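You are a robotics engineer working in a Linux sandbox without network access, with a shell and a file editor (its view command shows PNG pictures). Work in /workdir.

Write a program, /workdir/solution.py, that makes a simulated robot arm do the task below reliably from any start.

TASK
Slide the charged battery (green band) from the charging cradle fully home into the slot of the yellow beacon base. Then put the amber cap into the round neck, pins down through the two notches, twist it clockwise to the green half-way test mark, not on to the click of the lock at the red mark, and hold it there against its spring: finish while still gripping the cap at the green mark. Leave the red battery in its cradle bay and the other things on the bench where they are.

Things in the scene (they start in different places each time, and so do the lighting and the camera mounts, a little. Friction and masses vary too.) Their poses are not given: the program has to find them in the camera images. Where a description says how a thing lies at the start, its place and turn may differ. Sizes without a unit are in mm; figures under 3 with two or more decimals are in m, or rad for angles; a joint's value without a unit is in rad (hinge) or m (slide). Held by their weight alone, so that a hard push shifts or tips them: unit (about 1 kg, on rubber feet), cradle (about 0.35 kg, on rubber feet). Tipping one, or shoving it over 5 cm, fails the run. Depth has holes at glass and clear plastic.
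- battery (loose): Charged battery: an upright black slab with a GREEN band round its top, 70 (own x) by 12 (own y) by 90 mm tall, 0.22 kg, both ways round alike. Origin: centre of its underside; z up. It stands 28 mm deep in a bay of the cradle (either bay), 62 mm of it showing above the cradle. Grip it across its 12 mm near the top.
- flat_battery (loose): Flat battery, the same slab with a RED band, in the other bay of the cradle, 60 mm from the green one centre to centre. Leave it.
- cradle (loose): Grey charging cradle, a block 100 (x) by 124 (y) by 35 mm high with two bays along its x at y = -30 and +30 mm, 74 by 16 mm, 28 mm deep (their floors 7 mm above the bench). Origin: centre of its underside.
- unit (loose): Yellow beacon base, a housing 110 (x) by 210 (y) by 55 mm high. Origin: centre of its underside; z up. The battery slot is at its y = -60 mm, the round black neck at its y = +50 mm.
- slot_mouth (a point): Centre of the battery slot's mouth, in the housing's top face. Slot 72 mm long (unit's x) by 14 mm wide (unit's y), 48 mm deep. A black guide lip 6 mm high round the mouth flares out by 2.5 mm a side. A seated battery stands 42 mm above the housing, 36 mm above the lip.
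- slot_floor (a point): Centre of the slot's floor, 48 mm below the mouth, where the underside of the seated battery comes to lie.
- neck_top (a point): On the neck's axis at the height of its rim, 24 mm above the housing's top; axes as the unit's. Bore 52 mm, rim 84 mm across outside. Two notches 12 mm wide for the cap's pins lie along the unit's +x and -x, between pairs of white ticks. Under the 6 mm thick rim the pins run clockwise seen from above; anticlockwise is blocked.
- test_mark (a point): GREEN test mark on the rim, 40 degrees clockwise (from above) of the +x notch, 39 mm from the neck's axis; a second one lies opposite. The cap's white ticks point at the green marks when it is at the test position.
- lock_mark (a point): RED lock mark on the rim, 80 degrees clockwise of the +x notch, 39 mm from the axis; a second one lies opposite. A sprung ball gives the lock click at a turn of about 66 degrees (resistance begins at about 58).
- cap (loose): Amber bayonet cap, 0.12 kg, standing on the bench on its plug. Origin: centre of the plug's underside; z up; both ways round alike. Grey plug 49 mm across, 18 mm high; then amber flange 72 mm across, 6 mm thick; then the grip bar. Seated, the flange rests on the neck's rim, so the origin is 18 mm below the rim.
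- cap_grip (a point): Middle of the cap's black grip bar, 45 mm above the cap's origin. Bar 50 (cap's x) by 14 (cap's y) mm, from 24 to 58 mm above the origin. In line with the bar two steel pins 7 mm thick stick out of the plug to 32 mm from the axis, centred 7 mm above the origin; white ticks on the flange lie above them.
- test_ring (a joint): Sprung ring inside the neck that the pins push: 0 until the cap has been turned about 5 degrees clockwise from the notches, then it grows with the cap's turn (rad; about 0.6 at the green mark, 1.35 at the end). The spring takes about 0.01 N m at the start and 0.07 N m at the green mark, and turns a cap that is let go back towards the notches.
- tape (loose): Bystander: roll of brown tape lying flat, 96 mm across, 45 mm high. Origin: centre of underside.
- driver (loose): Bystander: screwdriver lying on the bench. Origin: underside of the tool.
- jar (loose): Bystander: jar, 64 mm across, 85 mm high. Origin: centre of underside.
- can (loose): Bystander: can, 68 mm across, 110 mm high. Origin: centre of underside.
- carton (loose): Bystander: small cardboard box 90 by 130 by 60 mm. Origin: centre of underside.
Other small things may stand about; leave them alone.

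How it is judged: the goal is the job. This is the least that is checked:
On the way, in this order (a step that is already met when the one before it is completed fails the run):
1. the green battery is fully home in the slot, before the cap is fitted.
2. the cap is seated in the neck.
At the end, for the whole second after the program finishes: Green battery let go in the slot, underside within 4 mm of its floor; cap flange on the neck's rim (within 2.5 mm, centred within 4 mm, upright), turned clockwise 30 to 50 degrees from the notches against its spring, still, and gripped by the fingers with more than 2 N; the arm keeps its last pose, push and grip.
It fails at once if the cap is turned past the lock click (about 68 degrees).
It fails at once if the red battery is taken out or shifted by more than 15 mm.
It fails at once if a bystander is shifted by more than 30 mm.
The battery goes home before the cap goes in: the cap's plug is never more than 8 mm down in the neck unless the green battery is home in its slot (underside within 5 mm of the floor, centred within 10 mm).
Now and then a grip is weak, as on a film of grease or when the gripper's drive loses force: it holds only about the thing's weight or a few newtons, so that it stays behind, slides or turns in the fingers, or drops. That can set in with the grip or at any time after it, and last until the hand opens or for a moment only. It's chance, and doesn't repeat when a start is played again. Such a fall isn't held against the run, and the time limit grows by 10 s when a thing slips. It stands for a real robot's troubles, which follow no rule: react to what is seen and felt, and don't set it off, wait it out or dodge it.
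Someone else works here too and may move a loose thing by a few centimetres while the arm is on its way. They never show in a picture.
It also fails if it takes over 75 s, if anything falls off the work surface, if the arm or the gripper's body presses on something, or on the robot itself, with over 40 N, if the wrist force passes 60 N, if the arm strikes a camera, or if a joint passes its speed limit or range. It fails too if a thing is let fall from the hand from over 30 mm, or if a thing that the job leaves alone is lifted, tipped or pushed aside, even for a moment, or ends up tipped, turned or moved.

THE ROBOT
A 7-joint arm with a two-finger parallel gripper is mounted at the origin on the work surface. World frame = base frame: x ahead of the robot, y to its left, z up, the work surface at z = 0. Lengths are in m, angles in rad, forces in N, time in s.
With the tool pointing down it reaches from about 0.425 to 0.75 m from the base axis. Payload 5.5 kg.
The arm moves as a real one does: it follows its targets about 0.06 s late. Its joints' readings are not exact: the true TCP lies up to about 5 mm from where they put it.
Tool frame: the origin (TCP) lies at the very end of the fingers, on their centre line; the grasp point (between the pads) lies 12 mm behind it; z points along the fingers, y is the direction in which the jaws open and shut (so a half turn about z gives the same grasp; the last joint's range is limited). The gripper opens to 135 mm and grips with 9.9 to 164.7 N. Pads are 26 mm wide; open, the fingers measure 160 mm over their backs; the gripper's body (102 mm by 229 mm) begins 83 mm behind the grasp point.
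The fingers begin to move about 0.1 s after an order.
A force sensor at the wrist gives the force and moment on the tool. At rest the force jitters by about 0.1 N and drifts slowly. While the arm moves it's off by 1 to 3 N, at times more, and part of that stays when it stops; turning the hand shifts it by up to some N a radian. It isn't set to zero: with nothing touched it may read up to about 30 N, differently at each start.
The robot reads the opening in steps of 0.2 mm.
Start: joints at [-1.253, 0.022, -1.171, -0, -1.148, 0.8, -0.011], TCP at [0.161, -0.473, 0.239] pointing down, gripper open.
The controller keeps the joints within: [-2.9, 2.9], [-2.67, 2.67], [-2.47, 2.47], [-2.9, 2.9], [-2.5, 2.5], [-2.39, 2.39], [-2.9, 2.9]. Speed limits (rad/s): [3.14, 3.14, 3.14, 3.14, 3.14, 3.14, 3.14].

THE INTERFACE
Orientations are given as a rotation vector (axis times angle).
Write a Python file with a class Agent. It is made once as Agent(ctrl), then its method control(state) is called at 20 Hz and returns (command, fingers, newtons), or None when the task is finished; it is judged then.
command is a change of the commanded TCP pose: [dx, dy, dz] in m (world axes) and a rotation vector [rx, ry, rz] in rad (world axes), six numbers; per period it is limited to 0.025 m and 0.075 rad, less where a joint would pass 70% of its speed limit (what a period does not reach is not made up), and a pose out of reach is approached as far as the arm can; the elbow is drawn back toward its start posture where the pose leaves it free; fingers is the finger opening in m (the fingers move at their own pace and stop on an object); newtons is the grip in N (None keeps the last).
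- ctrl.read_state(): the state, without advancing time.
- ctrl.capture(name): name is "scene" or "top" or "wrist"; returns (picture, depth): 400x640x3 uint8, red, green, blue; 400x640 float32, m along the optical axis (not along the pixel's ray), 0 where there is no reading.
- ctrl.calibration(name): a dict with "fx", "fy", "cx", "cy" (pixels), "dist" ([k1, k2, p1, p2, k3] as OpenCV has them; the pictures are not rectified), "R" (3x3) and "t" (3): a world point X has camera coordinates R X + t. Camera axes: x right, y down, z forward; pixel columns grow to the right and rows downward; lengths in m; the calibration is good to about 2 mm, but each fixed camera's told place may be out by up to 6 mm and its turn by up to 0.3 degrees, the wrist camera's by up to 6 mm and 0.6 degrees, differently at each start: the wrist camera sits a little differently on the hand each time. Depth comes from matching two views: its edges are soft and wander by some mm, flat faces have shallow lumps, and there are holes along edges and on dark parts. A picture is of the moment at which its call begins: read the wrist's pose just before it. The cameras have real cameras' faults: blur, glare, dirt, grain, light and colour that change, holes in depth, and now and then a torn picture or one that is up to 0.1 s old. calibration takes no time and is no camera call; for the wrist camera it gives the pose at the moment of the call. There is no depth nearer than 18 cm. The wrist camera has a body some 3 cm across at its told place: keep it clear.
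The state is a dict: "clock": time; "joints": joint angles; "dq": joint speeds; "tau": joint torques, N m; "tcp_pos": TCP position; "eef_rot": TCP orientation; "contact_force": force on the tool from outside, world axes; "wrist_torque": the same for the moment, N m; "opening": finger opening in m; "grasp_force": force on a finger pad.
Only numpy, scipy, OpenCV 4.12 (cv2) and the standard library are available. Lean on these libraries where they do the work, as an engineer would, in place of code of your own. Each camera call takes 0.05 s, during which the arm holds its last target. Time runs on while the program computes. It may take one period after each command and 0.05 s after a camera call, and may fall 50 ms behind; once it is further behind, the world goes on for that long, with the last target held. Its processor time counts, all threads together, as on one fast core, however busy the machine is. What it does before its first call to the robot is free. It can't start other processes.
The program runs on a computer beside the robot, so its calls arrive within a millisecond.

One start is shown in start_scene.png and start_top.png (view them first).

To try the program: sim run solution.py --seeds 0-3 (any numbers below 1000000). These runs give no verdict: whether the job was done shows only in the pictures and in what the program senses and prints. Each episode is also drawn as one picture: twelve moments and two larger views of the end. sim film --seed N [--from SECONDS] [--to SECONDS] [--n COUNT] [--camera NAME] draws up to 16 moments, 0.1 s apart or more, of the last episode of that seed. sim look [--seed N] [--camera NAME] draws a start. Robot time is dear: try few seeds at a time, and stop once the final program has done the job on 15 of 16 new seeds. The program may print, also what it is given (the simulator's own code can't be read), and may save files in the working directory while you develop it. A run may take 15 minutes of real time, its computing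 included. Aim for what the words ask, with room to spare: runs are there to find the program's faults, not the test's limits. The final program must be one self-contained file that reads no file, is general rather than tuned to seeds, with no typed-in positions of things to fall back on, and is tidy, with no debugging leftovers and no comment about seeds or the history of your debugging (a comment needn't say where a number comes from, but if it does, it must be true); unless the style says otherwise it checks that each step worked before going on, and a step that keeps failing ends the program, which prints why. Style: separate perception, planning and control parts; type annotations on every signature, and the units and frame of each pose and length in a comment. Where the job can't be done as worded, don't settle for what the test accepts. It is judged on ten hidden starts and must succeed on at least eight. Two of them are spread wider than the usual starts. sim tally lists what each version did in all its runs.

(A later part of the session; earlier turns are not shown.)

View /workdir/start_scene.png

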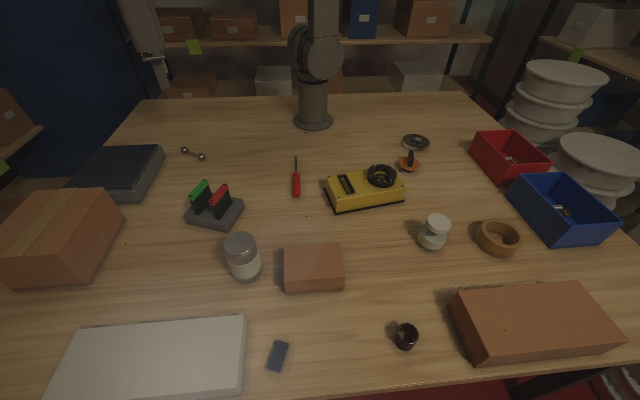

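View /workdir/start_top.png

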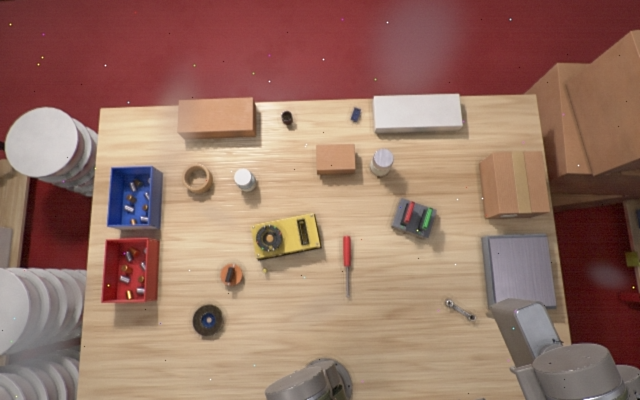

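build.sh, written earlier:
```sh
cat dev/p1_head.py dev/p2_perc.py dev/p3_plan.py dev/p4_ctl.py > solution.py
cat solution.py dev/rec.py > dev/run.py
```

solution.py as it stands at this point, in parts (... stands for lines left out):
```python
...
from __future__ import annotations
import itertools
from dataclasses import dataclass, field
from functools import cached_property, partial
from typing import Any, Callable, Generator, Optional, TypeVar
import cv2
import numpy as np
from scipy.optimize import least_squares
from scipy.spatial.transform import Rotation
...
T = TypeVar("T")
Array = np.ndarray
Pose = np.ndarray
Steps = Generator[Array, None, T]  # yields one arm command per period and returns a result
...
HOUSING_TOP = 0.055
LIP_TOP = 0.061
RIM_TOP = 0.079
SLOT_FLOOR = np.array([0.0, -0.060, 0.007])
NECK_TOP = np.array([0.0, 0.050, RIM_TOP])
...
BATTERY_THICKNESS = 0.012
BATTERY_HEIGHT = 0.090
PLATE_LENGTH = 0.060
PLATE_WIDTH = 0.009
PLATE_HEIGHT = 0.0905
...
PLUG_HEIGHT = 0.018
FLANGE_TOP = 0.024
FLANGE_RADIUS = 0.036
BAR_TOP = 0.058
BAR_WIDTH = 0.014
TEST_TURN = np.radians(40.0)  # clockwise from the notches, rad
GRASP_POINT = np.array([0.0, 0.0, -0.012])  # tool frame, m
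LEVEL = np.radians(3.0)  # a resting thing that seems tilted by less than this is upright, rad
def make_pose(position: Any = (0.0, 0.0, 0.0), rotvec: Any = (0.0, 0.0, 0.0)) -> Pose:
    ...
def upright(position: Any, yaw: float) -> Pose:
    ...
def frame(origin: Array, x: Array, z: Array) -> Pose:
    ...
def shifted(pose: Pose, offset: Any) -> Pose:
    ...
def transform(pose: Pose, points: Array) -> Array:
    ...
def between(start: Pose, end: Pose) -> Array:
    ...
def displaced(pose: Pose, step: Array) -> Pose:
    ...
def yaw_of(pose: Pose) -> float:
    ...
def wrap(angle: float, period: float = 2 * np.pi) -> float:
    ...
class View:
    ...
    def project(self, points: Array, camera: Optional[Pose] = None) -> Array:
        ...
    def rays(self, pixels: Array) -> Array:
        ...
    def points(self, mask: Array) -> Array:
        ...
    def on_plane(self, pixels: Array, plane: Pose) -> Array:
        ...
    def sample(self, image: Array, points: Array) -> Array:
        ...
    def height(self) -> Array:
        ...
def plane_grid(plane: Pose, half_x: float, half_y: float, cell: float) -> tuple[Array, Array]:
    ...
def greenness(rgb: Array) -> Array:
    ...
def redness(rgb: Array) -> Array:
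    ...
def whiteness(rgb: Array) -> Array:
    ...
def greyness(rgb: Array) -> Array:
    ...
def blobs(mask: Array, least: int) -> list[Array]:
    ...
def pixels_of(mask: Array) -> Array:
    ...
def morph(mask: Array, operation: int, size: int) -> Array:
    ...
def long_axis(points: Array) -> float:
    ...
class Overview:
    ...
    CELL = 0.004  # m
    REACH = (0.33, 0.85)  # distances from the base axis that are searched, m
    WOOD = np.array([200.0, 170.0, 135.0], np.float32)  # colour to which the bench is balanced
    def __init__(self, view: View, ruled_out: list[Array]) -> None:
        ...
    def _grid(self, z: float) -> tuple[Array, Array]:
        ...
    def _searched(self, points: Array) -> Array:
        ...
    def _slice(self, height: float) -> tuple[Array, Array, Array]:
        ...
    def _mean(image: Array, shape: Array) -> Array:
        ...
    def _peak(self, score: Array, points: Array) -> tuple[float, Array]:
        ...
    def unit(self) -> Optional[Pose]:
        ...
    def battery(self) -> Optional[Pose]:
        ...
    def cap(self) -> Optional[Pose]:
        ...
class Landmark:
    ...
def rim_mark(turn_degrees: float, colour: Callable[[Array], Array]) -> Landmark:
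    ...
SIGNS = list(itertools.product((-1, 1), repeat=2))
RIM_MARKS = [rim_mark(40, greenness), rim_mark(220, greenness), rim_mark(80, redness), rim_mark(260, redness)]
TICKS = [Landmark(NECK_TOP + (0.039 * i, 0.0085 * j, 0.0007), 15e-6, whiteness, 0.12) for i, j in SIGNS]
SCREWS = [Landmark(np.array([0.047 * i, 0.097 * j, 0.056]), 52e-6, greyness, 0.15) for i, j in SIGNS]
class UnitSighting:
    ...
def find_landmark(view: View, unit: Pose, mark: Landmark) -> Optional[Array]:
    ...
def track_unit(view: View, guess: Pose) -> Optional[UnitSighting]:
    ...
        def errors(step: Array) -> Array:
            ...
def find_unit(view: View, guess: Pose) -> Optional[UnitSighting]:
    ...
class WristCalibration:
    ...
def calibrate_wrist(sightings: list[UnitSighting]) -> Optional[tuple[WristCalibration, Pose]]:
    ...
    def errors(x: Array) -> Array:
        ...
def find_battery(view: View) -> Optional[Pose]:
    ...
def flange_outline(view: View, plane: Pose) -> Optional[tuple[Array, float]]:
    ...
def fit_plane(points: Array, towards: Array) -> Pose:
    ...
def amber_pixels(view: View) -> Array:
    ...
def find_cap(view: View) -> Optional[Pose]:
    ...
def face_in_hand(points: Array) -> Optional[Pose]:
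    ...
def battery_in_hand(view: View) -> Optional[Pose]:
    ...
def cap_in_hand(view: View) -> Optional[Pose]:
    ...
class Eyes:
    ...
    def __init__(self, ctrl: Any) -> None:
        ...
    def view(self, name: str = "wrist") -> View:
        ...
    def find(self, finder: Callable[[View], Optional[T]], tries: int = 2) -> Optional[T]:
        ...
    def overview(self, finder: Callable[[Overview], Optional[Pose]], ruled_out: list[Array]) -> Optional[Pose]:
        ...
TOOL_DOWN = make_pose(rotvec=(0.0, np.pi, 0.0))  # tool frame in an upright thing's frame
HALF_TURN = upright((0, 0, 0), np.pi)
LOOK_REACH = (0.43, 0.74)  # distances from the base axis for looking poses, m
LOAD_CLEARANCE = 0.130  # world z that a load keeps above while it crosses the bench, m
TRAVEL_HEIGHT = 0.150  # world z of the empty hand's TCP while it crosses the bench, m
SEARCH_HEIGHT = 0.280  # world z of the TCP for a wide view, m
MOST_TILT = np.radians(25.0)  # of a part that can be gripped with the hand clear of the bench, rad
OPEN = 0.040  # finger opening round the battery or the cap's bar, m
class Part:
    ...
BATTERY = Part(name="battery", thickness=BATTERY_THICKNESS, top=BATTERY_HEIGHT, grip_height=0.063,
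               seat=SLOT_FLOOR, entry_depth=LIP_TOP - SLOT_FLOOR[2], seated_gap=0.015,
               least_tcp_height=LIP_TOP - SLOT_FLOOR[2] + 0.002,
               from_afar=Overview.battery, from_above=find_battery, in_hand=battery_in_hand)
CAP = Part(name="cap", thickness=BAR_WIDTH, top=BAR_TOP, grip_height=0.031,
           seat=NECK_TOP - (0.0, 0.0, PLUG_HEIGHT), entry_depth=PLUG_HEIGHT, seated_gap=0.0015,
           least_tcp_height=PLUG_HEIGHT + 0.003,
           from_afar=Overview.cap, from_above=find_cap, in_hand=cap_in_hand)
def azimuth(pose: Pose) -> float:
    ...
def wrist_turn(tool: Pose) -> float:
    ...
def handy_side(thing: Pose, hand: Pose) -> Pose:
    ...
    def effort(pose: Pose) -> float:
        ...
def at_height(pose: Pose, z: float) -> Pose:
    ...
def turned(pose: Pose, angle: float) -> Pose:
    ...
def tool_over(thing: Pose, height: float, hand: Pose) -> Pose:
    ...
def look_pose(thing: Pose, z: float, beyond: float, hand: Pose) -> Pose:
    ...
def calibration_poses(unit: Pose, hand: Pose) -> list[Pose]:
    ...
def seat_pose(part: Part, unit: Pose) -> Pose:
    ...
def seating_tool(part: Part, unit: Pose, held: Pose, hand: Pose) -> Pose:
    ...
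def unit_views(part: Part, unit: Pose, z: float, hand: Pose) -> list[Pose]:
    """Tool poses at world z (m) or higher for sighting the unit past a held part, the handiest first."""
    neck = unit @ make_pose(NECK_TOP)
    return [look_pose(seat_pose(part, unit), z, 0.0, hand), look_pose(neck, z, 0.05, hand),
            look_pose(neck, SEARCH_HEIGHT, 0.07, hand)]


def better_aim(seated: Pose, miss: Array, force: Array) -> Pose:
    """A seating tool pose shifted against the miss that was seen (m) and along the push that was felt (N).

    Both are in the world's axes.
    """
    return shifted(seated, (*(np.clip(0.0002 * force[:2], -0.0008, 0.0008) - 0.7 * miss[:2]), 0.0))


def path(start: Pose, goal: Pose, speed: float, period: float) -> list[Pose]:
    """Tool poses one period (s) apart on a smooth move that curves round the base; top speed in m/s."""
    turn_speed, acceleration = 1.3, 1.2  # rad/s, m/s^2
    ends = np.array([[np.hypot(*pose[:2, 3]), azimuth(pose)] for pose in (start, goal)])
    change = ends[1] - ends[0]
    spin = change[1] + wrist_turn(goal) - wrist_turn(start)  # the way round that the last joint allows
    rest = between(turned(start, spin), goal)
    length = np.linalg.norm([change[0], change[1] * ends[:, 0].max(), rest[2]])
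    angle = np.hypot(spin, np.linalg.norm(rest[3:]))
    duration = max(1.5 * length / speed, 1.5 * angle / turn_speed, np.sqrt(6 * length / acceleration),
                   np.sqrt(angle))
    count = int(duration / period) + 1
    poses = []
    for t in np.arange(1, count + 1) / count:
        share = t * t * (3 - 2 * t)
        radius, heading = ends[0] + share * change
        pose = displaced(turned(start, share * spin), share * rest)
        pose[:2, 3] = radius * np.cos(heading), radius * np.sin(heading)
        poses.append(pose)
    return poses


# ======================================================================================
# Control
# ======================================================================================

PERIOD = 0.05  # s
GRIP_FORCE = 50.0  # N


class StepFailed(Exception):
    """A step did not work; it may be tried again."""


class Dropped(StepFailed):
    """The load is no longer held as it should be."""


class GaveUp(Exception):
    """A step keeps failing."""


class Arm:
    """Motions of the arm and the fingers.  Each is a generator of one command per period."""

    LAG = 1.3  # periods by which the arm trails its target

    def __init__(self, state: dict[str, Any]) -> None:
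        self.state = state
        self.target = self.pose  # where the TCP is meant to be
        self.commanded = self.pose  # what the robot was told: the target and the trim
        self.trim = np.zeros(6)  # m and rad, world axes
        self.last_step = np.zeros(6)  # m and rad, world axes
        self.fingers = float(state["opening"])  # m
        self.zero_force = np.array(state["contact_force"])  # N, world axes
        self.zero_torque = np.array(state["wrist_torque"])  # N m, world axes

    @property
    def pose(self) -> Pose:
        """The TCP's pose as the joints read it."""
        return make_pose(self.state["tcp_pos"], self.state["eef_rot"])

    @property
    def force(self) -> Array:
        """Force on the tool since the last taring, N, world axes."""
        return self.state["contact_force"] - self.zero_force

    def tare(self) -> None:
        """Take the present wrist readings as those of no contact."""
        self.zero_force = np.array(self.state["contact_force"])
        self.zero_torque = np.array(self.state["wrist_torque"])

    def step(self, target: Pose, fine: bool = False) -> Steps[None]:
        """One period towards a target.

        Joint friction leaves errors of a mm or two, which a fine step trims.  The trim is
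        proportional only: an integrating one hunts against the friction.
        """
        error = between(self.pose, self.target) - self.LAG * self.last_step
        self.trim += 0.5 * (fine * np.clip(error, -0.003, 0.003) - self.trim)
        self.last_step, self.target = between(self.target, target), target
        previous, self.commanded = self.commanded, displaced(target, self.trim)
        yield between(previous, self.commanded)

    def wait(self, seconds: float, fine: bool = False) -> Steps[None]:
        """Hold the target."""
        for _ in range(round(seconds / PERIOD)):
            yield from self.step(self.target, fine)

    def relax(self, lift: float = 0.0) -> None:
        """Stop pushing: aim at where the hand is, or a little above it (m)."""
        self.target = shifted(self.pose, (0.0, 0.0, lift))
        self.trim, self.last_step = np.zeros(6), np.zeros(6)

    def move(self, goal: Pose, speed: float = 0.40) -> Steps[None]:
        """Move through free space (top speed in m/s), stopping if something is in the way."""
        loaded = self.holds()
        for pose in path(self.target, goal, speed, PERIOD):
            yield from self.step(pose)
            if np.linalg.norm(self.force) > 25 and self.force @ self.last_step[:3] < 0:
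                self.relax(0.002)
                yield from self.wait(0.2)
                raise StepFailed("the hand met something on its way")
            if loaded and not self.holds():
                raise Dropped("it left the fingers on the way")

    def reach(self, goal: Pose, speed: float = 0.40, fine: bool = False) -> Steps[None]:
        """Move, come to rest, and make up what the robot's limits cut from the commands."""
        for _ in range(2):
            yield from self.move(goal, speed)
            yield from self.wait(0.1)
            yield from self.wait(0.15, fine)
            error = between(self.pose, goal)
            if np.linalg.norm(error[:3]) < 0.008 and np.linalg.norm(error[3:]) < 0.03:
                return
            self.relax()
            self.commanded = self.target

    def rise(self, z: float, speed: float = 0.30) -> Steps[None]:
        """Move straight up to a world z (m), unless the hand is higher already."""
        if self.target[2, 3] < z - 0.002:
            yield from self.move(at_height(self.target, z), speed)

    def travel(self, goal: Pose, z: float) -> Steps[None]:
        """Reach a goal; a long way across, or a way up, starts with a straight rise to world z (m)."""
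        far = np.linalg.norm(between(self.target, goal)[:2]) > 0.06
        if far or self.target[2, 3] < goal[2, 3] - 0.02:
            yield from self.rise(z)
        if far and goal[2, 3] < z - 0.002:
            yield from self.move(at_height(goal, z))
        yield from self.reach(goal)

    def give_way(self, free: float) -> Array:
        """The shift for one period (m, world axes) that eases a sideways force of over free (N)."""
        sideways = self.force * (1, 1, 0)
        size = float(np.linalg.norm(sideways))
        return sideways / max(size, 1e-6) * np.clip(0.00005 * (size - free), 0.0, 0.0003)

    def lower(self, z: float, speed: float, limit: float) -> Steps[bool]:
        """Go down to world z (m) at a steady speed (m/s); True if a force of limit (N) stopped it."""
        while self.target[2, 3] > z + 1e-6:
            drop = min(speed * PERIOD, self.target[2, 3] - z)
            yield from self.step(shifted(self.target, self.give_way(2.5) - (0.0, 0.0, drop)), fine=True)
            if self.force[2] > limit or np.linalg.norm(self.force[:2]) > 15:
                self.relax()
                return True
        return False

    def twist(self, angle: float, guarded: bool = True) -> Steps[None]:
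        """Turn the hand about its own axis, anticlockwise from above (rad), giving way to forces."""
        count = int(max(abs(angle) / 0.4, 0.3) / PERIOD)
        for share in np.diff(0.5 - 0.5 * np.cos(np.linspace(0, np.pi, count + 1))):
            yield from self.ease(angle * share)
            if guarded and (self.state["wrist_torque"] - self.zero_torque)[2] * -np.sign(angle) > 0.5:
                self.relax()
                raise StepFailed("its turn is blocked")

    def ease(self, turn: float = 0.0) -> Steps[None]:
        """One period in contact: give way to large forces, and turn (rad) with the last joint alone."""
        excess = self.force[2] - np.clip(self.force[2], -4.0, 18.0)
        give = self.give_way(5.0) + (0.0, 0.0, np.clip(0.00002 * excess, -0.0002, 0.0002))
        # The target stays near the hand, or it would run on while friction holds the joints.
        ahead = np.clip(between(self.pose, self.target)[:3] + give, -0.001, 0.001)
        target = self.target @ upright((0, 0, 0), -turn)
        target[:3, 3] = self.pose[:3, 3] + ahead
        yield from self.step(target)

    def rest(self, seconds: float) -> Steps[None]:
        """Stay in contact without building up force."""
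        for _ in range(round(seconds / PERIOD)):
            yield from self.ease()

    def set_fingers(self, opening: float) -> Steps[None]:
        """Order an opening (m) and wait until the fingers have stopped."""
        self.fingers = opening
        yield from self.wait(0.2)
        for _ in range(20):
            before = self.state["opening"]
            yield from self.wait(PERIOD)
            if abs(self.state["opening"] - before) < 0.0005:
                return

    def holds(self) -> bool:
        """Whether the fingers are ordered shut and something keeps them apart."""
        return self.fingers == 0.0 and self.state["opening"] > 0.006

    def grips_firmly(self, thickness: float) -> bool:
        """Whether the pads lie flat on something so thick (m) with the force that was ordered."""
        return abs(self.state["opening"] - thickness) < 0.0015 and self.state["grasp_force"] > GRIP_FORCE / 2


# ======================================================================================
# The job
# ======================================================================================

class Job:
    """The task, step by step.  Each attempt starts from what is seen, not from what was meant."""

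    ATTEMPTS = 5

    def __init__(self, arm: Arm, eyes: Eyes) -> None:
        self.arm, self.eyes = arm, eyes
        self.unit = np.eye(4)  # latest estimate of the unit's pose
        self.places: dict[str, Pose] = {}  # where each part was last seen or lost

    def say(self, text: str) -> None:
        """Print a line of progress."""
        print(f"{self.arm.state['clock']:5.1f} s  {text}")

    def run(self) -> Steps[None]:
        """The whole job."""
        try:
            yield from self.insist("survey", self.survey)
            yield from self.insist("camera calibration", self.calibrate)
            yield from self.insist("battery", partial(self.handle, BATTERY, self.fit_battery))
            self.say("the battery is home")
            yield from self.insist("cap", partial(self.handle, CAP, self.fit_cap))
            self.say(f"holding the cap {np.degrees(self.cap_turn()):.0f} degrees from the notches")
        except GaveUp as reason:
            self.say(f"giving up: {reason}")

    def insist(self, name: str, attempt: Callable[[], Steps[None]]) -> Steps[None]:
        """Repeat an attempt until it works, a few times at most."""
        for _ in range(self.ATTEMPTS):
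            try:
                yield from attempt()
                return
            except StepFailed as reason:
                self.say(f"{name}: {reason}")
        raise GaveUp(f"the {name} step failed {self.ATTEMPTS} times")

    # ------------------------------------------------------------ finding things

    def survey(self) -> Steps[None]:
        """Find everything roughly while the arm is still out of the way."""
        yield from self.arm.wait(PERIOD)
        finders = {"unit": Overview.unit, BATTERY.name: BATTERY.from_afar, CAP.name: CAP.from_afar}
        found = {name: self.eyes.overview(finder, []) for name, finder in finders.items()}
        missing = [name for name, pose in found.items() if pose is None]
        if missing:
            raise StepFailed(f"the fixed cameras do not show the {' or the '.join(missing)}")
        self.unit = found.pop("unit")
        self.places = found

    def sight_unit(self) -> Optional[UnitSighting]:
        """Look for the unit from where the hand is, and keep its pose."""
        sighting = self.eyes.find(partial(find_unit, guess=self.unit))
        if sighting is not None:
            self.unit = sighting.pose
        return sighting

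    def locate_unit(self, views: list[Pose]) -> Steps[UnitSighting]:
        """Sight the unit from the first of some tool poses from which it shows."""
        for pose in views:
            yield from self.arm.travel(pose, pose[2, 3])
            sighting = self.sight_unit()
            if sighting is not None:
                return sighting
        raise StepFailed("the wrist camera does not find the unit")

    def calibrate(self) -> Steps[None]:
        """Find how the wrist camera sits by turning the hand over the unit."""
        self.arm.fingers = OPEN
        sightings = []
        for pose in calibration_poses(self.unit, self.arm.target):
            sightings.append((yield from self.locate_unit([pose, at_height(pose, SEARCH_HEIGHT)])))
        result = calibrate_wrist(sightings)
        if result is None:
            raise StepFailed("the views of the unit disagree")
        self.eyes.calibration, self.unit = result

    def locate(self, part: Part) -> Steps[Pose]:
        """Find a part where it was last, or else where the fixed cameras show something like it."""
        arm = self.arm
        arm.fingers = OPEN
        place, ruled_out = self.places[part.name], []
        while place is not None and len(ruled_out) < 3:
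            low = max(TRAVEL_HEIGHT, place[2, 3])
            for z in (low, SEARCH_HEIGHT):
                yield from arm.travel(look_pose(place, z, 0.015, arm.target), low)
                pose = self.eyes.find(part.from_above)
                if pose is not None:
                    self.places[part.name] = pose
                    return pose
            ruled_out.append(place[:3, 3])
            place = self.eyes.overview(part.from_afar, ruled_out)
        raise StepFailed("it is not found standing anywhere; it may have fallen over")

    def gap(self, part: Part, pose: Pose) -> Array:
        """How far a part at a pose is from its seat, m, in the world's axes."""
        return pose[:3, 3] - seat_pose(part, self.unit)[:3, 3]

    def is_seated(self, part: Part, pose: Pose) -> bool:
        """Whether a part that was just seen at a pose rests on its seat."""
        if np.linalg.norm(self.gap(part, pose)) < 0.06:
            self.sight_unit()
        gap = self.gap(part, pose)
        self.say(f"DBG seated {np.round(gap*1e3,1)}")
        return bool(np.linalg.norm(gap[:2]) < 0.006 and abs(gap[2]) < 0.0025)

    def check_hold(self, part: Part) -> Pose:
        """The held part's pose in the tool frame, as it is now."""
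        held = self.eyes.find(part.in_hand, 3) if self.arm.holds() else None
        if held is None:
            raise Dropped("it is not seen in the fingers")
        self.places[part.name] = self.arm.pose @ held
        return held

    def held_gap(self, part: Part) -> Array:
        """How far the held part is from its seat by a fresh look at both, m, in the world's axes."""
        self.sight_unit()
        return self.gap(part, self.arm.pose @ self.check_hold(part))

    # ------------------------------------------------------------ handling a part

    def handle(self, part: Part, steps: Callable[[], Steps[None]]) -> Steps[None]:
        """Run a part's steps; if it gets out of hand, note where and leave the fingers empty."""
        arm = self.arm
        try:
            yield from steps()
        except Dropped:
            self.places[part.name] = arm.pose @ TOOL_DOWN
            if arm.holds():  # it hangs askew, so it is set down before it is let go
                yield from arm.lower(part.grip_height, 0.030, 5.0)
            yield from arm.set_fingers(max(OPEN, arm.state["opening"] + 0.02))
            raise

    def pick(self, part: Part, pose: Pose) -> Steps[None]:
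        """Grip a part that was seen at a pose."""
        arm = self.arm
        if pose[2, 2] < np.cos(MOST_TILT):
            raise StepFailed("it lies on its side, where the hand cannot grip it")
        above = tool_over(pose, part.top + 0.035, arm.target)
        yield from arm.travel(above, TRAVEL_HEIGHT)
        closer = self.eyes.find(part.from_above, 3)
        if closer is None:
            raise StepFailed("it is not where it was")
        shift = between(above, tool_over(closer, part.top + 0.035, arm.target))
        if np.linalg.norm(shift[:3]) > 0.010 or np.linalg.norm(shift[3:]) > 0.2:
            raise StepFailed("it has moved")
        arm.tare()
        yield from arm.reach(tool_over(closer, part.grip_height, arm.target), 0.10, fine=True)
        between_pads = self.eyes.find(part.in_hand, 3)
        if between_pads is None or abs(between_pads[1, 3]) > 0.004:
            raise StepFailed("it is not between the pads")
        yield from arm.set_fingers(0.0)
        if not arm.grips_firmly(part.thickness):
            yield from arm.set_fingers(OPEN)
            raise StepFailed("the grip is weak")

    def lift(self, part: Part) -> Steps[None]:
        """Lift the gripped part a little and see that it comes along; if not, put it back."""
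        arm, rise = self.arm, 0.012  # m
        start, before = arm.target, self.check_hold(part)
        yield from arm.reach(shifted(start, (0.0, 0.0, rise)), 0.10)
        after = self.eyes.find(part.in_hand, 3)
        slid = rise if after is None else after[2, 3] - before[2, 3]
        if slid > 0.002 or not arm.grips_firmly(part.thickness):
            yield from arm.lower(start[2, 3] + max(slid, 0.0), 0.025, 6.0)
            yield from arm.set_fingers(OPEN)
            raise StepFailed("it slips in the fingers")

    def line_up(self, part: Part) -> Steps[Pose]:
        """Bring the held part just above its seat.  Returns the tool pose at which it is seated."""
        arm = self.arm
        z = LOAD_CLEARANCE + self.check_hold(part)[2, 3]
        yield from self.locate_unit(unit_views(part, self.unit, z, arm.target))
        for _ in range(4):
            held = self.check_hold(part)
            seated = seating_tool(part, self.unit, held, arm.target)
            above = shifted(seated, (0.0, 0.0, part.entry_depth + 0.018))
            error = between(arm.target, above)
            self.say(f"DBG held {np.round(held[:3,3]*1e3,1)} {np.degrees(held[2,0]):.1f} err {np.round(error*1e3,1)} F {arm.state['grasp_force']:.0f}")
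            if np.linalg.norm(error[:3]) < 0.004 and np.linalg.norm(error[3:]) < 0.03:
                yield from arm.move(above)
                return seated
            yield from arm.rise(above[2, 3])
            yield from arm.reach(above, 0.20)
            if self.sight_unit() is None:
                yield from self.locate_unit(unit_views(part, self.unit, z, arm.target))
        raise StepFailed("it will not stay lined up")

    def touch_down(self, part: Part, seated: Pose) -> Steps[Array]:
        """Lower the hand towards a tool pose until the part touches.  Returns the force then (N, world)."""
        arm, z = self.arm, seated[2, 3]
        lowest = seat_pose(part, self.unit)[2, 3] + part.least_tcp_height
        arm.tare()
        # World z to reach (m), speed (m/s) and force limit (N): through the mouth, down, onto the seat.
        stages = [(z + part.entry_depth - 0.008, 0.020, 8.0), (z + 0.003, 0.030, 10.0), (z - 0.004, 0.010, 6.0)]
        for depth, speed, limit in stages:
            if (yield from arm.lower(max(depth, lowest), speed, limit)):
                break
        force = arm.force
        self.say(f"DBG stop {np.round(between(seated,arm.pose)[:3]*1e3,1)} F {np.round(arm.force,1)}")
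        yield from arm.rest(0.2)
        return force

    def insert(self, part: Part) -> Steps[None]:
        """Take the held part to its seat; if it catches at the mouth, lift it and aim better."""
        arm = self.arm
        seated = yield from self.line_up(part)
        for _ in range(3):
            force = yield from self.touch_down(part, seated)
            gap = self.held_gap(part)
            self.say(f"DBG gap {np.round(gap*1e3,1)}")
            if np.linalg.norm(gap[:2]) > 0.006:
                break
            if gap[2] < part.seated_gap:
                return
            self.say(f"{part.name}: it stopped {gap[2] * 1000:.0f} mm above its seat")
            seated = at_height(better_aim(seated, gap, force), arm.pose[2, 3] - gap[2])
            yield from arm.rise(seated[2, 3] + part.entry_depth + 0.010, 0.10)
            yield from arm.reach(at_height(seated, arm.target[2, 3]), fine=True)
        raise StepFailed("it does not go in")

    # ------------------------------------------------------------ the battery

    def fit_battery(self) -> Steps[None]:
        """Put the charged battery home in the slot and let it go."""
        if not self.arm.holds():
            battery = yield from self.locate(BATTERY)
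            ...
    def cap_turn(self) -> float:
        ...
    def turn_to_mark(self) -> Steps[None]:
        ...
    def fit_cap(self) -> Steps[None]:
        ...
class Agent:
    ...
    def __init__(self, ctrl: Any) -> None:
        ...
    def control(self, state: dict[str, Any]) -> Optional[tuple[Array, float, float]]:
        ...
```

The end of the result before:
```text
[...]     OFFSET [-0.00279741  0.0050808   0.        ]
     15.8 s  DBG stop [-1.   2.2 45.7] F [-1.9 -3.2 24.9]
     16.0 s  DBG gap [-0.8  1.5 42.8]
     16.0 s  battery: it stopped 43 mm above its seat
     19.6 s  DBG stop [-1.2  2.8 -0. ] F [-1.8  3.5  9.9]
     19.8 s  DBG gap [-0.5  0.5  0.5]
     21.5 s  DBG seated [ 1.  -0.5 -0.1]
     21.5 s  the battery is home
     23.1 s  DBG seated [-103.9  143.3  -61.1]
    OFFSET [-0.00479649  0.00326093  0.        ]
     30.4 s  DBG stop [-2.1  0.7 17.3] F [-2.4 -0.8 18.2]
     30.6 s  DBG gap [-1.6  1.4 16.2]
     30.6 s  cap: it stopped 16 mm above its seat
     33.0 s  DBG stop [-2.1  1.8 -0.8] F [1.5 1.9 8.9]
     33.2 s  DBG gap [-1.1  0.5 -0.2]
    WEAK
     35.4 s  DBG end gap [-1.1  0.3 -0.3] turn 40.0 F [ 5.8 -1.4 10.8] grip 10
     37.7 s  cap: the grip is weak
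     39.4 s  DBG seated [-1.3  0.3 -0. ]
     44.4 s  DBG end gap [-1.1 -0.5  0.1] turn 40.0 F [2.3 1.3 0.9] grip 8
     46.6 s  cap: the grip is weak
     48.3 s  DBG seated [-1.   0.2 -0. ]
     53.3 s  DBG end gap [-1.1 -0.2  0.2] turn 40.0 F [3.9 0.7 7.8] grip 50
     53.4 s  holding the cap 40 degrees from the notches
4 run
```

```bash
cd /workdir; python3 - <<'E'
exec(open('dev/ed.py').read())
cut(P3,'def better_aim(','def path(','''def aim_change(miss: Array, force: Array) -> Array:
    """Sideways shift (m) against the hand's miss (m) and along the push that it felt (N), all in world axes."""
    return (np.clip(0.0002 * force, -0.001, 0.001) - miss) * (1, 1, 0)


''')
cut(P4,'    def line_up(','    def touch_down','''    def line_up(self, part: Part, views: list[Pose], aim: Array) -> Steps[Pose]:
        """Bring the held part just above its seat, off by aim (m, world axes).

        views are tool poses for finding the unit again.  Returns the tool pose that seats the part.
        """
        arm = self.arm
        for _ in range(4):
            held = self.check_hold(part)
            seated = seating_tool(part, self.unit, held, arm.target)
            above = shifted(seated, aim + (0.0, 0.0, part.entry_depth + 0.018))
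            error = between(arm.target, above)
            self.say(f"DBG held {np.round(held[:3,3]*1e3,1)} {np.degrees(held[2,0]):.1f} err {np.round(error*1e3,1)} F {arm.state['grasp_force']:.0f}")
            if np.linalg.norm(error[:3]) < 0.004 and np.linalg.norm(error[3:]) < 0.03:
                yield from arm.move(above)
                return seated
            yield from arm.rise(above[2, 3], 0.10)
            yield from arm.reach(above, 0.20)
            if self.sight_unit() is None:
                yield from self.locate_unit(views)
        raise StepFailed("it will not stay lined up")

''')
cut(P4,'    def touch_down(','        lowest =','''    def touch_down(self, part: Part, seated: Pose) -> Steps[Array]:
        """Lower the hand to a tool pose's height or until the part touches.  Returns the force (N, world)."""
        arm, z = self.arm, seated[2, 3]
''')
cut(P4,'''        seated = yield from self.line_up(part)''','''    # ------------------------------------------------------------ the battery''','''        views = unit_views(part, self.unit, LOAD_CLEARANCE + self.check_hold(part)[2, 3], arm.target)
        yield from self.locate_unit(views)
        aim = np.zeros(3)  # m, world axes
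        for _ in range(4):
            seated = yield from self.line_up(part, views, aim)
            force = yield from self.touch_down(part, seated)
            gap = self.held_gap(part)
            self.say(f"DBG gap {np.round(gap*1e3,1)}")
            if gap[2] < part.seated_gap and np.linalg.norm(gap[:2]) < 0.006:
                return
            self.say(f"{part.name}: it stopped {gap[2] * 1000:.0f} mm above its seat")
            aim = np.clip(aim + aim_change(between(seated, arm.pose)[:3], force), -0.005, 0.005)
        raise StepFailed("it does not go in")

''')
sub(P4,'GRIP_FORCE = 50.0','GRIP_FORCE = 90.0')
E
sh dev/build.sh; sim run dev/run_fault.py --seeds 16-18 | cut -c1-250 | grep -v -e drawn -e printed
```

```text
seed 16: ran (68.98 s, 0.17 s of it while the program computed)
  peaks (forces smoothed over 0.04 s; joint_speed as a share of its limit): {'wrist_N': 43.21, 'joint_speed': 0.4}; upsets: ['unit was moved 20 mm at 2.8 s']
    REC data/run_6435983011.pkl
      8.0 s  DBG seated [ 1.100e+00 -2.667e+02  2.000e-01]
     11.5 s  battery: it slips in the fingers
     12.7 s  DBG seated [ 1.800e+00 -2.675e+02  1.000e-01]
     16.4 s  battery: it slips in the fingers
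     17.6 s  DBG seated [ 3.000e-01 -2.675e+02  1.000e-01]
    OFFSET [0.00310282 0.00490025 0.        ]
     22.8 s  DBG held [-0.8  0.  62.6] 0.1 err [ -0.4   0.5 -50.7   1.1   6.8   0.4] F 90
     23.7 s  DBG held [-0.7  0.  62.5] 0.3 err [ 0.2 -0.1 -0.2 -0.2 -2.3 -0.5] F 90
     25.2 s  DBG stop [ 1.3  1.8 48. ] F [-2.6 -7.8 18.8]
     25.4 s  DBG gap [ 2.1  1.4 48.4]
     25.4 s  battery: it stopped 48 mm above its seat
     25.4 s  DBG held [-0.7  0.  62.5] 0.2 err [-3.7 -3.9 23.7 -0.2  2.1  2.2] F 90
     26.4 s  DBG held [-0.8  0.  62.6] 0.1 err [0.8 0.4 0.1 0.2 1.8 2.7] F 90
     27.9 s  DBG stop [-1.1 -1.4 48.1] F [-1.3  0.9 13.7]
     28.1 s  DBG gap [ 1.2  0.8 44.3]
     28.1 s  battery: it stopped 44 mm above its seat
     28.1 s  DBG held [-1.2  0.  62.6] -0.0 err [-3.9 -4.6 26.1  0.   4.3  0.4] F 90
     29.1 s  DBG held [-0.8  0.  62.6] 0.1 err [ 2.   1.8 -0.2 -0.2 -2.4  5.8] F 90
     30.6 s  DBG stop [-1.5 -2.6 48.4] F [ 0.9  7.6 11.8]
     30.8 s  DBG gap [ 0.9  0.5 44.9]
     30.8 s  battery: it stopped 45 mm above its seat
     30.8 s  DBG held [-0.6  0.  62.6] 0.3 err [-4.5 -3.1 25.2 -0.6  0.7 -0.5] F 90
     31.8 s  DBG held [-0.9  0.  62.6] 0.1 err [1.6 1.5 0.1 0.4 3.8 4.6] F 90
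     33.4 s  DBG stop [-1.8 -1.8 47.8] F [ 3.  4. 26.]
     33.6 s  DBG gap [-0.5  1.  43.3]
     33.6 s  battery: it stopped 43 mm above its seat
     33.6 s  battery: it does not go in
     34.8 s  DBG held [-0.7  0.  62.6] 0.2 err [  0.    2.1 -50.8   1.    5.5   1.4] F 90
     35.7 s  DBG held [-0.9  0.  62.5] 0.1 err [ 0.2 -0.2 -0.   0.1  1.8 -0.6] F 90
     37.2 s  DBG stop [ 1.7  1.6 47.7] F [-4.2 -5.  21. ]
     37.4 s  DBG gap [ 2.5  1.3 49.2]
     37.4 s  battery: it stopped 49 mm above its seat
     37.4 s  DBG held [-0.6  0.  62.6] 0.3 err [-5.7 -3.8 23.9  1.1 -1.8  6.9] F 90
     38.4 s  DBG held [-1.2  0.  62.6] -0.0 err [ 1.7  0.3 -0.1  0.5  5.9  5.9] F 90
     41.7 s  DBG stop [-0.6 -0.4  0.6] F [-1.9  0.6  9.9]
     41.9 s  DBG gap [0.2 0.9 0.4]
     43.7 s  DBG seated [ 1.  -0.   0.6]
     43.7 s  the battery is home
     45.3 s  DBG seated [-136.6  149.8  -60.5]
    OFFSET [-0.00521752 -0.00253328  0.        ]
     51.1 s  DBG held [ 0.1 -0.3 30.4] 0.5 err [ -0.   -0.4 -32.8   0.7   0.4   1.1] F 90
     51.9 s  DBG held [ 0.  -0.3 30.4] 0.4 err [-0.  -0.   0.2  0.1  1.8 -0.3] F 90
     53.1 s  DBG stop [-2.2 -1.1 17.6] F [-2.7  0.2 17.5]
     53.3 s  DBG gap [-2.4 -0.9 17.2]
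     53.3 s  cap: it stopped 17 mm above its seat
     53.3 s  DBG held [ 0.1 -0.3 30.3] 0.4 err [ 4.2  2.1 18.  -0.7  1.3  0.4] F 90
     54.2 s  DBG held [ 0.1 -0.2 30.4] 0.5 err [-0.1 -0.   0.2 -0.  -0.5  0.6] F 90
     56.3 s  DBG stop [-0.6 -0.7 -0.1] F [-1.3  0.6 10.8]
     56.5 s  DBG gap [-0.4 -0.5 -0.7]
    WEAK
     58.7 s  DBG end gap [-0.8 -1.   0. ] turn 39.7 F [ 4.4  2.1 14. ] grip 10
     60.9 s  cap: the grip is weak
     62.6 s  DBG seated [-1.1 -0.8 -0.3]
     67.5 s  DBG end gap [ 0.2 -1.8  0.1] turn 40.0 F [3.  2.1 6.2] grip 90
     67.7 s  holding the cap 40 degrees from the notches
seed 17: stopped at 75.00 s: out of time (75.0 s, 0.76 s of it while the program computed)
  peaks (forces smoothed over 0.04 s; joint_speed as a share of its limit): {'wrist_N': 30.28, 'joint_speed': 0.39}
    REC data/run_6436390565.pkl
      8.1 s  DBG seated [-249.5 -205.5    0.5]
    OFFSET [0.00132975 0.00564551 0.        ]
     13.4 s  DBG held [ 0.3  0.  62.9] 0.3 err [  0.8   0.2 -49.6   2.6   2.7   0.1] F 90
     14.3 s  DBG held [ 0.6  0.  62.9] 0.5 err [ 0.4 -0.3 -0.1 -0.2 -2.5 -0.4] F 90
     15.8 s  DBG stop [ 1.6  2.  48.1] F [ -2.6 -10.6  11.1]
     16.0 s  DBG gap [ 1.8  2.5 47.9]
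     16.0 s  battery: it stopped 48 mm above its seat
     16.0 s  DBG held [ 1.1  0.  62.8] 0.8 err [-3.3 -5.1 23.4  0.4 -2.   0.7] F 91
     17.0 s  DBG held [ 0.6  0.  62.9] 0.4 err [0.4 1.6 0.  0.6 6.9 0.7] F 90
     20.4 s  DBG stop [0.4 0.3 0.1] F [0.4 0.1 9.8]
     20.6 s  DBG gap [0.2 1.1 0.5]
     22.3 s  DBG seated [ 1.  -0.3  0.2]
     22.3 s  the battery is home
     24.9 s  DBG seated [-218.6  361.7  -61.2]
    OFFSET [0.00331857 0.00475679 0.        ]
     31.1 s  DBG held [ 0.8 -0.4 30.8] 0.4 err [  0.2  -0.4 -31.6   2.5   1.8   0.2] F 90
     31.8 s  DBG held [ 0.9 -0.3 30.8] 0.5 err [ 0.1 -0.2  0.2 -0.1 -1.4  0.2] F 90
     33.0 s  DBG stop [ 1.4  2.  17.4] F [-2.1 -1.7 11.1]
     33.2 s  DBG gap [ 4.1  5.2 18.2]
     33.2 s  cap: it stopped 18 mm above its seat
     33.2 s  DBG held [ 1.  -0.5 30.8] 0.5 err [-6.6 -8.5 18.5 -0.3  1.1 -3.3] F 90
     34.2 s  DBG held [ 0.8 -0.4 30.8] 0.3 err [ 0.   0.  -0.2  0.3  3.2  3.6] F 90
     35.5 s  DBG stop [-2.6 -3.1 17.9] F [-3.1  3.3 20.5]
     35.6 s  DBG gap [ 3.1  0.3 19.1]
     35.6 s  cap: it stopped 19 mm above its seat
     35.6 s  DBG held [ 0.9 -0.3 30.8] 0.4 err [-5.1 -3.2 17.9 -0.3  0.2 -2.3] F 90
     36.5 s  DBG held [ 0.9 -0.3 30.9] 0.5 err [ 0.   0.1 -0.1 -0.1 -1.4  2.9] F 90
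     37.8 s  DBG stop [-3.2 -3.2 17.9] F [-3.2  1.8 14.1]
     38.0 s  DBG gap [ 1.2 -1.3 14.9]
     38.0 s  cap: it stopped 15 mm above its seat
     38.0 s  DBG held [ 0.8 -0.4 30.8] 0.3 err [-4.2 -0.5 18.6  1.2  3.3 -0. ] F 90
     38.9 s  DBG held [ 0.8 -0.3 30.8] 0.2 err [ 0.1 -0.  -0.3  0.2  2.6  0.6] F 90
     40.2 s  DBG stop [-2.9 -0.5 17.8] F [-0.2  1.   8.7]
     40.4 s  DBG gap [ 1.6  1.  16.1]
     40.4 s  cap: it stopped 16 mm above its seat
     40.4 s  cap: it does not go in
     41.4 s  DBG held [ 0.8 -0.3 30.9] 0.5 err [  1.    0.7 -31.6   2.3  -0.5   0.7] F 90
     42.2 s  DBG held [ 1.  -0.3 30.9] 0.7 err [ 0.2 -0.2  0.1 -0.2 -2.3 -1.1] F 90
     43.4 s  DBG stop [ 1.5  2.2 17.4] F [-3.1 -2.4 18.8]
     43.6 s  DBG gap [ 5.8  3.  17.8]
     43.6 s  cap: it stopped 18 mm above its seat
     43.6 s  DBG held [ 0.9 -0.3 30.8] 0.4 err [-8.3 -5.6 17.8  0.   5.2 -0.7] F 90
     44.6 s  DBG held [ 0.8 -0.3 30.8] 0.3 err [-0.2  0.1  0.3  0.2  1.9  2.2] F 90
     45.8 s  DBG stop [-3.2 -1.6 18. ] F [-2.7  1.6 14. ]
     46.0 s  DBG gap [ 0.9  1.4 14.4]
     46.0 s  cap: it stopped 14 mm above its seat
     46.0 s  DBG held [ 0.9 -0.5 30.9] 0.5 err [-3.8 -4.3 19.5 -0.3 -2.6 -2.9] F 90
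     46.9 s  DBG held [ 0.8 -0.3 30.8] 0.3 err [ 0.5  0.4 -0.4  0.4  4.2  2.5] F 90
     48.1 s  DBG stop [-3.3 -2.8 18. ] F [-2.8  2.9 19.3]
     48.3 s  DBG gap [ 0.6  0.1 13.8]
     48.3 s  cap: it stopped 14 mm above its seat
     48.3 s  DBG held [ 0.8 -0.4 30.8] 0.2 err [-3.8 -2.7 19.6  0.2  2.2 -0.4] F 90
     49.3 s  DBG held [ 1.  -0.3 30.9] 0.6 err [ 0.1 -0.  -0.5 -0.7 -7.9  1.1] F 90
     50.5 s  DBG stop [-3.3 -1.9 17.8] F [-1.8  2.1 15.4]
     50.7 s  DBG gap [ 0.7  0.4 14. ]
     50.7 s  cap: it stopped 14 mm above its seat
     50.7 s  cap: it does not go in
     51.7 s  DBG held [ 0.7 -0.4 30.8] 0.4 err [  1.1   0.8 -31.6   2.6   2.3   1.3] F 90
     52.5 s  DBG held [ 0.9 -0.4 30.9] 0.4 err [ 0.3 -0.2  0.1 -0.1 -0.6 -0.5] F 90
     53.7 s  DBG stop [ 1.5  2.1 17.5] F [-2.5 -1.6 15.4]
     53.9 s  DBG gap [ 4.8  3.5 18.7]
     53.9 s  cap: it stopped 19 mm above its seat
     53.9 s  DBG held [ 1.  -0.4 30.9] 0.6 err [-7.6 -6.1 18.4 -0.6 -3.1 -3.5] F 90
     55.0 s  DBG held [ 0.9 -0.3 30.8] 0.3 err [-0.1  0.1 -0.2  0.5  5.1  3.6] F 90
     56.2 s  DBG stop [-3.4 -1.7 17.9] F [-3.   1.8 18.1]
     56.4 s  DBG gap [ 0.6  1.  13.8]
     56.4 s  cap: it stopped 14 mm above its seat
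     56.4 s  DBG held [ 0.9 -0.5 30.9] 0.4 err [-3.7 -3.9 19.9 -0.2  0.4 -3.1] F 90
     57.4 s  DBG held [ 0.9 -0.3 30.8] 0.4 err [ 0.2  0.2 -0.6 -0.1 -1.4  5. ] F 90
     58.6 s  DBG stop [-3.1 -2.3 18. ] F [-2.8  2.1 13.7]
     58.8 s  DBG gap [ 1.1 -0.8 14.4]
     58.8 s  cap: it stopped 14 mm above its seat
     58.8 s  DBG held [ 0.9 -0.4 30.8] 0.4 err [-4.1 -1.1 19.2 -0.2  2.3 -1.1] F 90
     59.7 s  DBG held [ 0.9 -0.3 30.9] 0.4 err [ 0.  -0.  -0.  -0.1 -1.2  0.9] F 90
     61.0 s  DBG stop [-3.3 -0.5 17.7] F [-0.5  1.5 10.2]
     61.2 s  DBG gap [ 0.8  0.6 14.4]
     61.2 s  cap: it stopped 14 mm above its seat
     61.2 s  cap: it does not go in
     62.3 s  DBG held [ 0.9 -0.4 30.8] 0.5 err [  1.    0.8 -31.7   2.3  -0.5   0.3] F 90
     63.0 s  DBG held [ 0.8 -0.4 30.9] 0.3 err [ 0.2 -0.2  0.1  0.4  4.8 -0.5] F 90
     64.3 s  DBG stop [ 1.3  2.2 17.4] F [-2.3 -1.8 16.2]
     64.5 s  DBG gap [ 6.3  3.3 19.5]
     64.5 s  cap: it stopped 20 mm above its seat
     64.5 s  DBG held [ 0.9 -0.4 30.9] 0.4 err [-8.3 -5.9 17.8 -0.6 -2.4 -1.5] F 90
     65.4 s  DBG held [ 1.  -0.3 30.9] 0.6 err [-0.2 -0.1  0.2 -0.3 -3.2  2.1] F 90
     66.6 s  DBG stop [-3. -2. 18.] F [-1.7  1.9 14.3]
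     66.8 s  DBG gap [ 1.4 -0.4 14.2]
     66.8 s  cap: it stopped 14 mm above its seat
     66.8 s  DBG held [ 0.9 -0.5 30.8] 0.2 err [-4.1 -1.6 19.6  1.4  8.6  0.1] F 90
     67.7 s  DBG held [ 0.9 -0.3 30.9] 0.5 err [ 0.2  0.  -0.2 -0.4 -4.4 -0.3] F 90
     68.9 s  DBG stop [-2.9 -1.  17.8] F [-0.   1.1 12.9]
     69.1 s  DBG gap [ 0.8  1.7 13.9]
     69.1 s  cap: it stopped 14 mm above its seat
     69.1 s  DBG held [ 0.9 -0.5 30.8] 0.5 err [-3.9 -5.2 20.1 -0.6  1.7 -1.1] F 90
     70.1 s  DBG held [ 0.9 -0.3 30.9] 0.5 err [ 0.6  1.  -0.3 -0.  -0.2  0.9] F 90
     71.3 s  DBG stop [-3.2 -2.6 18. ] F [-2.6  2.3 15.3]
     71.5 s  DBG gap [ 1.  -0.9 14.6]
     71.5 s  cap: it stopped 15 mm above its seat
     71.5 s  cap: it does not go in
     72.5 s  DBG held [ 0.6 -0.4 30.8] 0.2 err [  0.9   0.5 -31.7   2.8   5.5   0.1] F 90
     73.3 s  DBG held [ 0.9 -0.3 30.8] 0.3 err [ 0.2 -0.3  0.1 -0.3 -2.8 -0.5] F 90
     74.5 s  DBG stop [ 1.7  1.8 17.5] F [-1.9 -1.4 12.9]
     74.7 s  DBG gap [ 3.2  6.4 17.2]
     74.7 s  cap: it stopped 17 mm above its seat
     74.7 s  DBG held [ 0.9 -0.5 30.8] 0.3 err [-5.6 -9.1 19.2 -0.2  2.3 -2.4] F 90
seed 18: stopped at 75.00 s: out of time (75.0 s, 0.17 s of it while the program computed)
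  peaks (forces smoothed over 0.04 s; joint_speed as a share of its limit): {'wrist_N': 52.42, 'joint_speed': 0.5}; upsets: ['unit was moved 35 mm at 2.2 s']
    REC data/run_6436471140.pkl
      7.5 s  DBG seated [-7.380e+01 -3.633e+02 -2.000e-01]
    OFFSET [ 0.00474975 -0.00332865  0.        ]
     13.0 s  DBG held [ 1.6  0.  62.7] 1.0 err [  1.4   0.2 -49.6  -2.4  -6.5   0. ] F 90
     13.8 s  DBG held [ 1.2  0.  62.7] 0.8 err [ 0.   0.  -0.4  0.8  3.1 -0.4] F 90
     15.3 s  DBG stop [ 1.5 -2.1 48.1] F [-6.7  5.1 22.7]
     15.5 s  DBG gap [ 1.  -1.  46.6]
     15.5 s  battery: it stopped 47 mm above its seat
     15.5 s  DBG held [ 1.   0.  62.6] 0.6 err [-4.1  4.3 23.4  1.6  1.6 16.6] F 90
     16.5 s  DBG held [ 0.8  0.  62.6] 0.5 err [ 2.7 -2.   0.8  0.8  3.   7.5] F 90
     18.0 s  DBG stop [-1.6  3.3 49.8] F [ 0.7 -8.9  9.2]
     18.2 s  DBG gap [ 1.2  0.1 43.9]
     18.2 s  battery: it stopped 44 mm above its seat
     18.2 s  DBG held [ 1.3  0.  62.6] 0.9 err [-4.3  1.3 25.4 -1.5 -4.6  5.4] F 90
     19.1 s  DBG held [ 0.4  0.  62.6] 0.3 err [ 2.3 -0.  -0.7  2.2  9.3  7.7] F 90
     20.7 s  DBG stop [-1.4 -0.4 47.9] F [ 3.5 -0.6 10. ]
     20.9 s  DBG gap [ 0.7 -0.9 44.3]
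     20.9 s  battery: it stopped 44 mm above its seat
     20.9 s  DBG held [ 1.3  0.  62.6] 0.8 err [-4.4  3.3 25.4 -0.2 -4.9  2.9] F 90
     21.9 s  DBG held [ 1.2  0.  62.6] 0.8 err [ 3.6 -1.7  1.6  0.3  0.9 14.6] F 90
     22.4 s  DBG held [ 0.5  0.  62.7] 0.4 err [-0.3  0.1  0.   1.3  6.2  0.5] F 90
     23.9 s  DBG stop [-1.1  1.5 48.1] F [ 0.5 -2.8 21.9]
     24.1 s  DBG gap [ 1.5  0.5 47.5]
     24.1 s  battery: it stopped 48 mm above its seat
     24.1 s  battery: it does not go in
     25.3 s  DBG held [ 0.6  0.  62.6] 0.4 err [  2.4  -0.2 -49.6   0.4   2.2   5.4] F 90
     26.1 s  DBG held [ 0.8  0.  62.7] 0.5 err [ 0.5 -0.1 -0.2 -0.  -0.2 -0.3] F 90
     27.7 s  DBG stop [ 1.8 -2.1 47.8] F [-7.3  5.3 28.2]
     27.9 s  DBG gap [ 0.9 -0.5 45.9]
     27.9 s  battery: it stopped 46 mm above its seat
     27.9 s  DBG held [ 1.1  0.  62.7] 0.7 err [-4.1  3.3 24.   0.4 -3.4 16.2] F 90
     28.9 s  DBG held [ 1.5  0.  62.7] 0.9 err [ 3.1 -0.7  0.8 -0.4 -3.2  8.7] F 90
     30.4 s  DBG stop [-1.7  2.3 48.3] F [-1.7 -8.6 16.5]
     30.6 s  DBG gap [ 0.2  0.2 43.8]
     30.6 s  battery: it stopped 44 mm above its seat
     30.6 s  DBG held [ 0.8  0.  62.6] 0.6 err [-3.8  1.5 25.8  0.8  7.2  8.3] F 90
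     31.6 s  DBG held [ 1.4  0.  62.6] 0.8 err [ 3.1 -0.5 -0.4 -0.4 -3.4  8.6] F 90
     34.9 s  DBG stop [-1.5  0.6  0.5] F [-0.3 -0.2  7.4]
     35.1 s  DBG gap [-0.  -1.3  0.3]
     36.9 s  DBG seated [ 1.5 -0.2  0.4]
     36.9 s  the battery is home
     38.8 s  DBG seated [-75.2 270.4 -60.6]
    OFFSET [0.00528398 0.00239156 0.        ]
     44.8 s  DBG held [ 0.1  0.1 31.3] 0.3 err [ -0.6  -0.8 -31.6   1.    4.3   1.7] F 90
     45.5 s  DBG held [ 0.2  0.  31.3] 0.5 err [ 0.2  0.   0.2 -0.5 -3.2 -0.2] F 90
     46.8 s  DBG stop [ 3.   0.7 16.8] F [-3.7 -1.5 19.2]
     47.0 s  DBG gap [ 3.7  0.7 16.7]
     47.0 s  cap: it stopped 17 mm above its seat
     47.0 s  DBG held [ 0.2  0.1 31.4] 0.6 err [-6.4 -1.6 18.7 -0.1  0.7  0.2] F 90
     48.0 s  DBG held [ 0.2  0.1 31.3] 0.5 err [-2.1 -0.3 -0.2  0.3  1.9  0.5] F 90
     49.2 s  DBG stop [-2.3 -0.5 17.6] F [-0.2  0.6  8.3]
     49.4 s  DBG gap [ 2.6 -0.2 13.4]
     49.4 s  cap: it stopped 13 mm above its seat
     49.4 s  DBG held [ 0.3 -0.  31.4] 0.6 err [-5.7 -0.7 20.5 -0.1 -0.7 -4.3] F 90
     50.4 s  DBG held [ 0.1  0.1 31.3] 0.4 err [ 2.8 -0.  -0.6  0.4  3.1 -8.7] F 90
     51.6 s  DBG stop [-2.2 -0.  17.6] F [-1.4  0.7  9.8]
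     51.8 s  DBG gap [ 2.4 -0.1 11.9]
     51.8 s  cap: it stopped 12 mm above its seat
     51.8 s  DBG held [ 0.3 -0.  31.3] 0.6 err [-5.7 -0.6 21.8 -0.2 -2.3 -3. ] F 90
     52.8 s  DBG held [ 0.1  0.1 31.3] 0.2 err [ 2.8  0.1 -0.4  0.9  5.7 -9.7] F 90
     54.0 s  DBG stop [-2.5 -0.2 17.5] F [-0.1  0.4 11.2]
     54.2 s  DBG gap [ 2.5 -0.1 12.6]
     54.2 s  cap: it stopped 13 mm above its seat
     54.2 s  cap: it does not go in
     55.3 s  DBG held [ 0.2  0.1 31.3] 0.5 err [  2.6   0.1 -31.6   0.1   0.5  -8.7] F 90
     56.0 s  DBG held [ 0.2  0.  31.4] 0.5 err [ 0.1 -0.   0.2  0.2  1.2 -0.3] F 90
     57.3 s  DBG stop [ 2.8  1.1 17. ] F [-4.  -1.6 16.3]
     57.5 s  DBG gap [11.6  1.6 18.4]
     57.5 s  cap: it stopped 18 mm above its seat
     57.5 s  DBG held [ 0.3 -0.  31.3] 0.5 err [-12.3  -3.1  18.   -0.3   1.7  -9.3] F 90
     58.5 s  DBG held [ 0.1  0.  31.3] 0.4 err [-0.4  0.2  0.8  0.5  2.1  9.5] F 90
     59.7 s  DBG stop [-2.4 -0.9 17.6] F [-0.5  1.  10.1]
     59.9 s  DBG gap [ 2.5 -0.3 13.7]
     59.9 s  cap: it stopped 14 mm above its seat
     59.9 s  DBG held [ 0.3 -0.  31.4] 0.6 err [-5.5 -0.5 20.3 -0.5 -2.7 -3.8] F 90
     60.9 s  DBG held [ 0.1  0.  31.3] 0.4 err [ 2.4 -0.1 -0.4  0.4  2.4 -7.8] F 90
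     62.1 s  DBG stop [-2.4  0.5 17.5] F [ 1.   0.  10.3]
     62.3 s  DBG gap [ 2.3  0.4 12.4]
     62.3 s  cap: it stopped 12 mm above its seat
     62.3 s  DBG held [ 0.2 -0.  31.3] 0.4 err [-5.5 -1.7 21.1 -0.2  1.9 -2.9] F 90
     63.3 s  DBG held [ 0.   0.  31.3] 0.2 err [ 2.4  0.5 -0.3  0.3  2.1 -8.2] F 90
     64.5 s  DBG stop [-2.3 -0.6 17.5] F [1.4 1.2 9.8]
     64.7 s  DBG gap [ 2.6 -0.3 12.6]
     64.7 s  cap: it stopped 13 mm above its seat
     64.7 s  cap: it does not go in
     65.8 s  DBG held [ 0.1  0.  31.4] 0.4 err [  2.7  -0.  -31.6   0.2   2.3  -9.3] F 90
     66.5 s  DBG held [ 0.1  0.  31.3] 0.2 err [ 0.1 -0.1  0.1  1.1  4.7  0.1] F 90
     68.7 s  DBG stop [ 2.2  0.7 -0.3] F [-4.3 -1.  11.6]
     68.9 s  DBG gap [2.  0.7 0. ]
    WEAK
     72.2 s  cap: its turn is blocked
     73.2 s  DBG seated [ 1.8 -0.8 -0.4]
3 run
```

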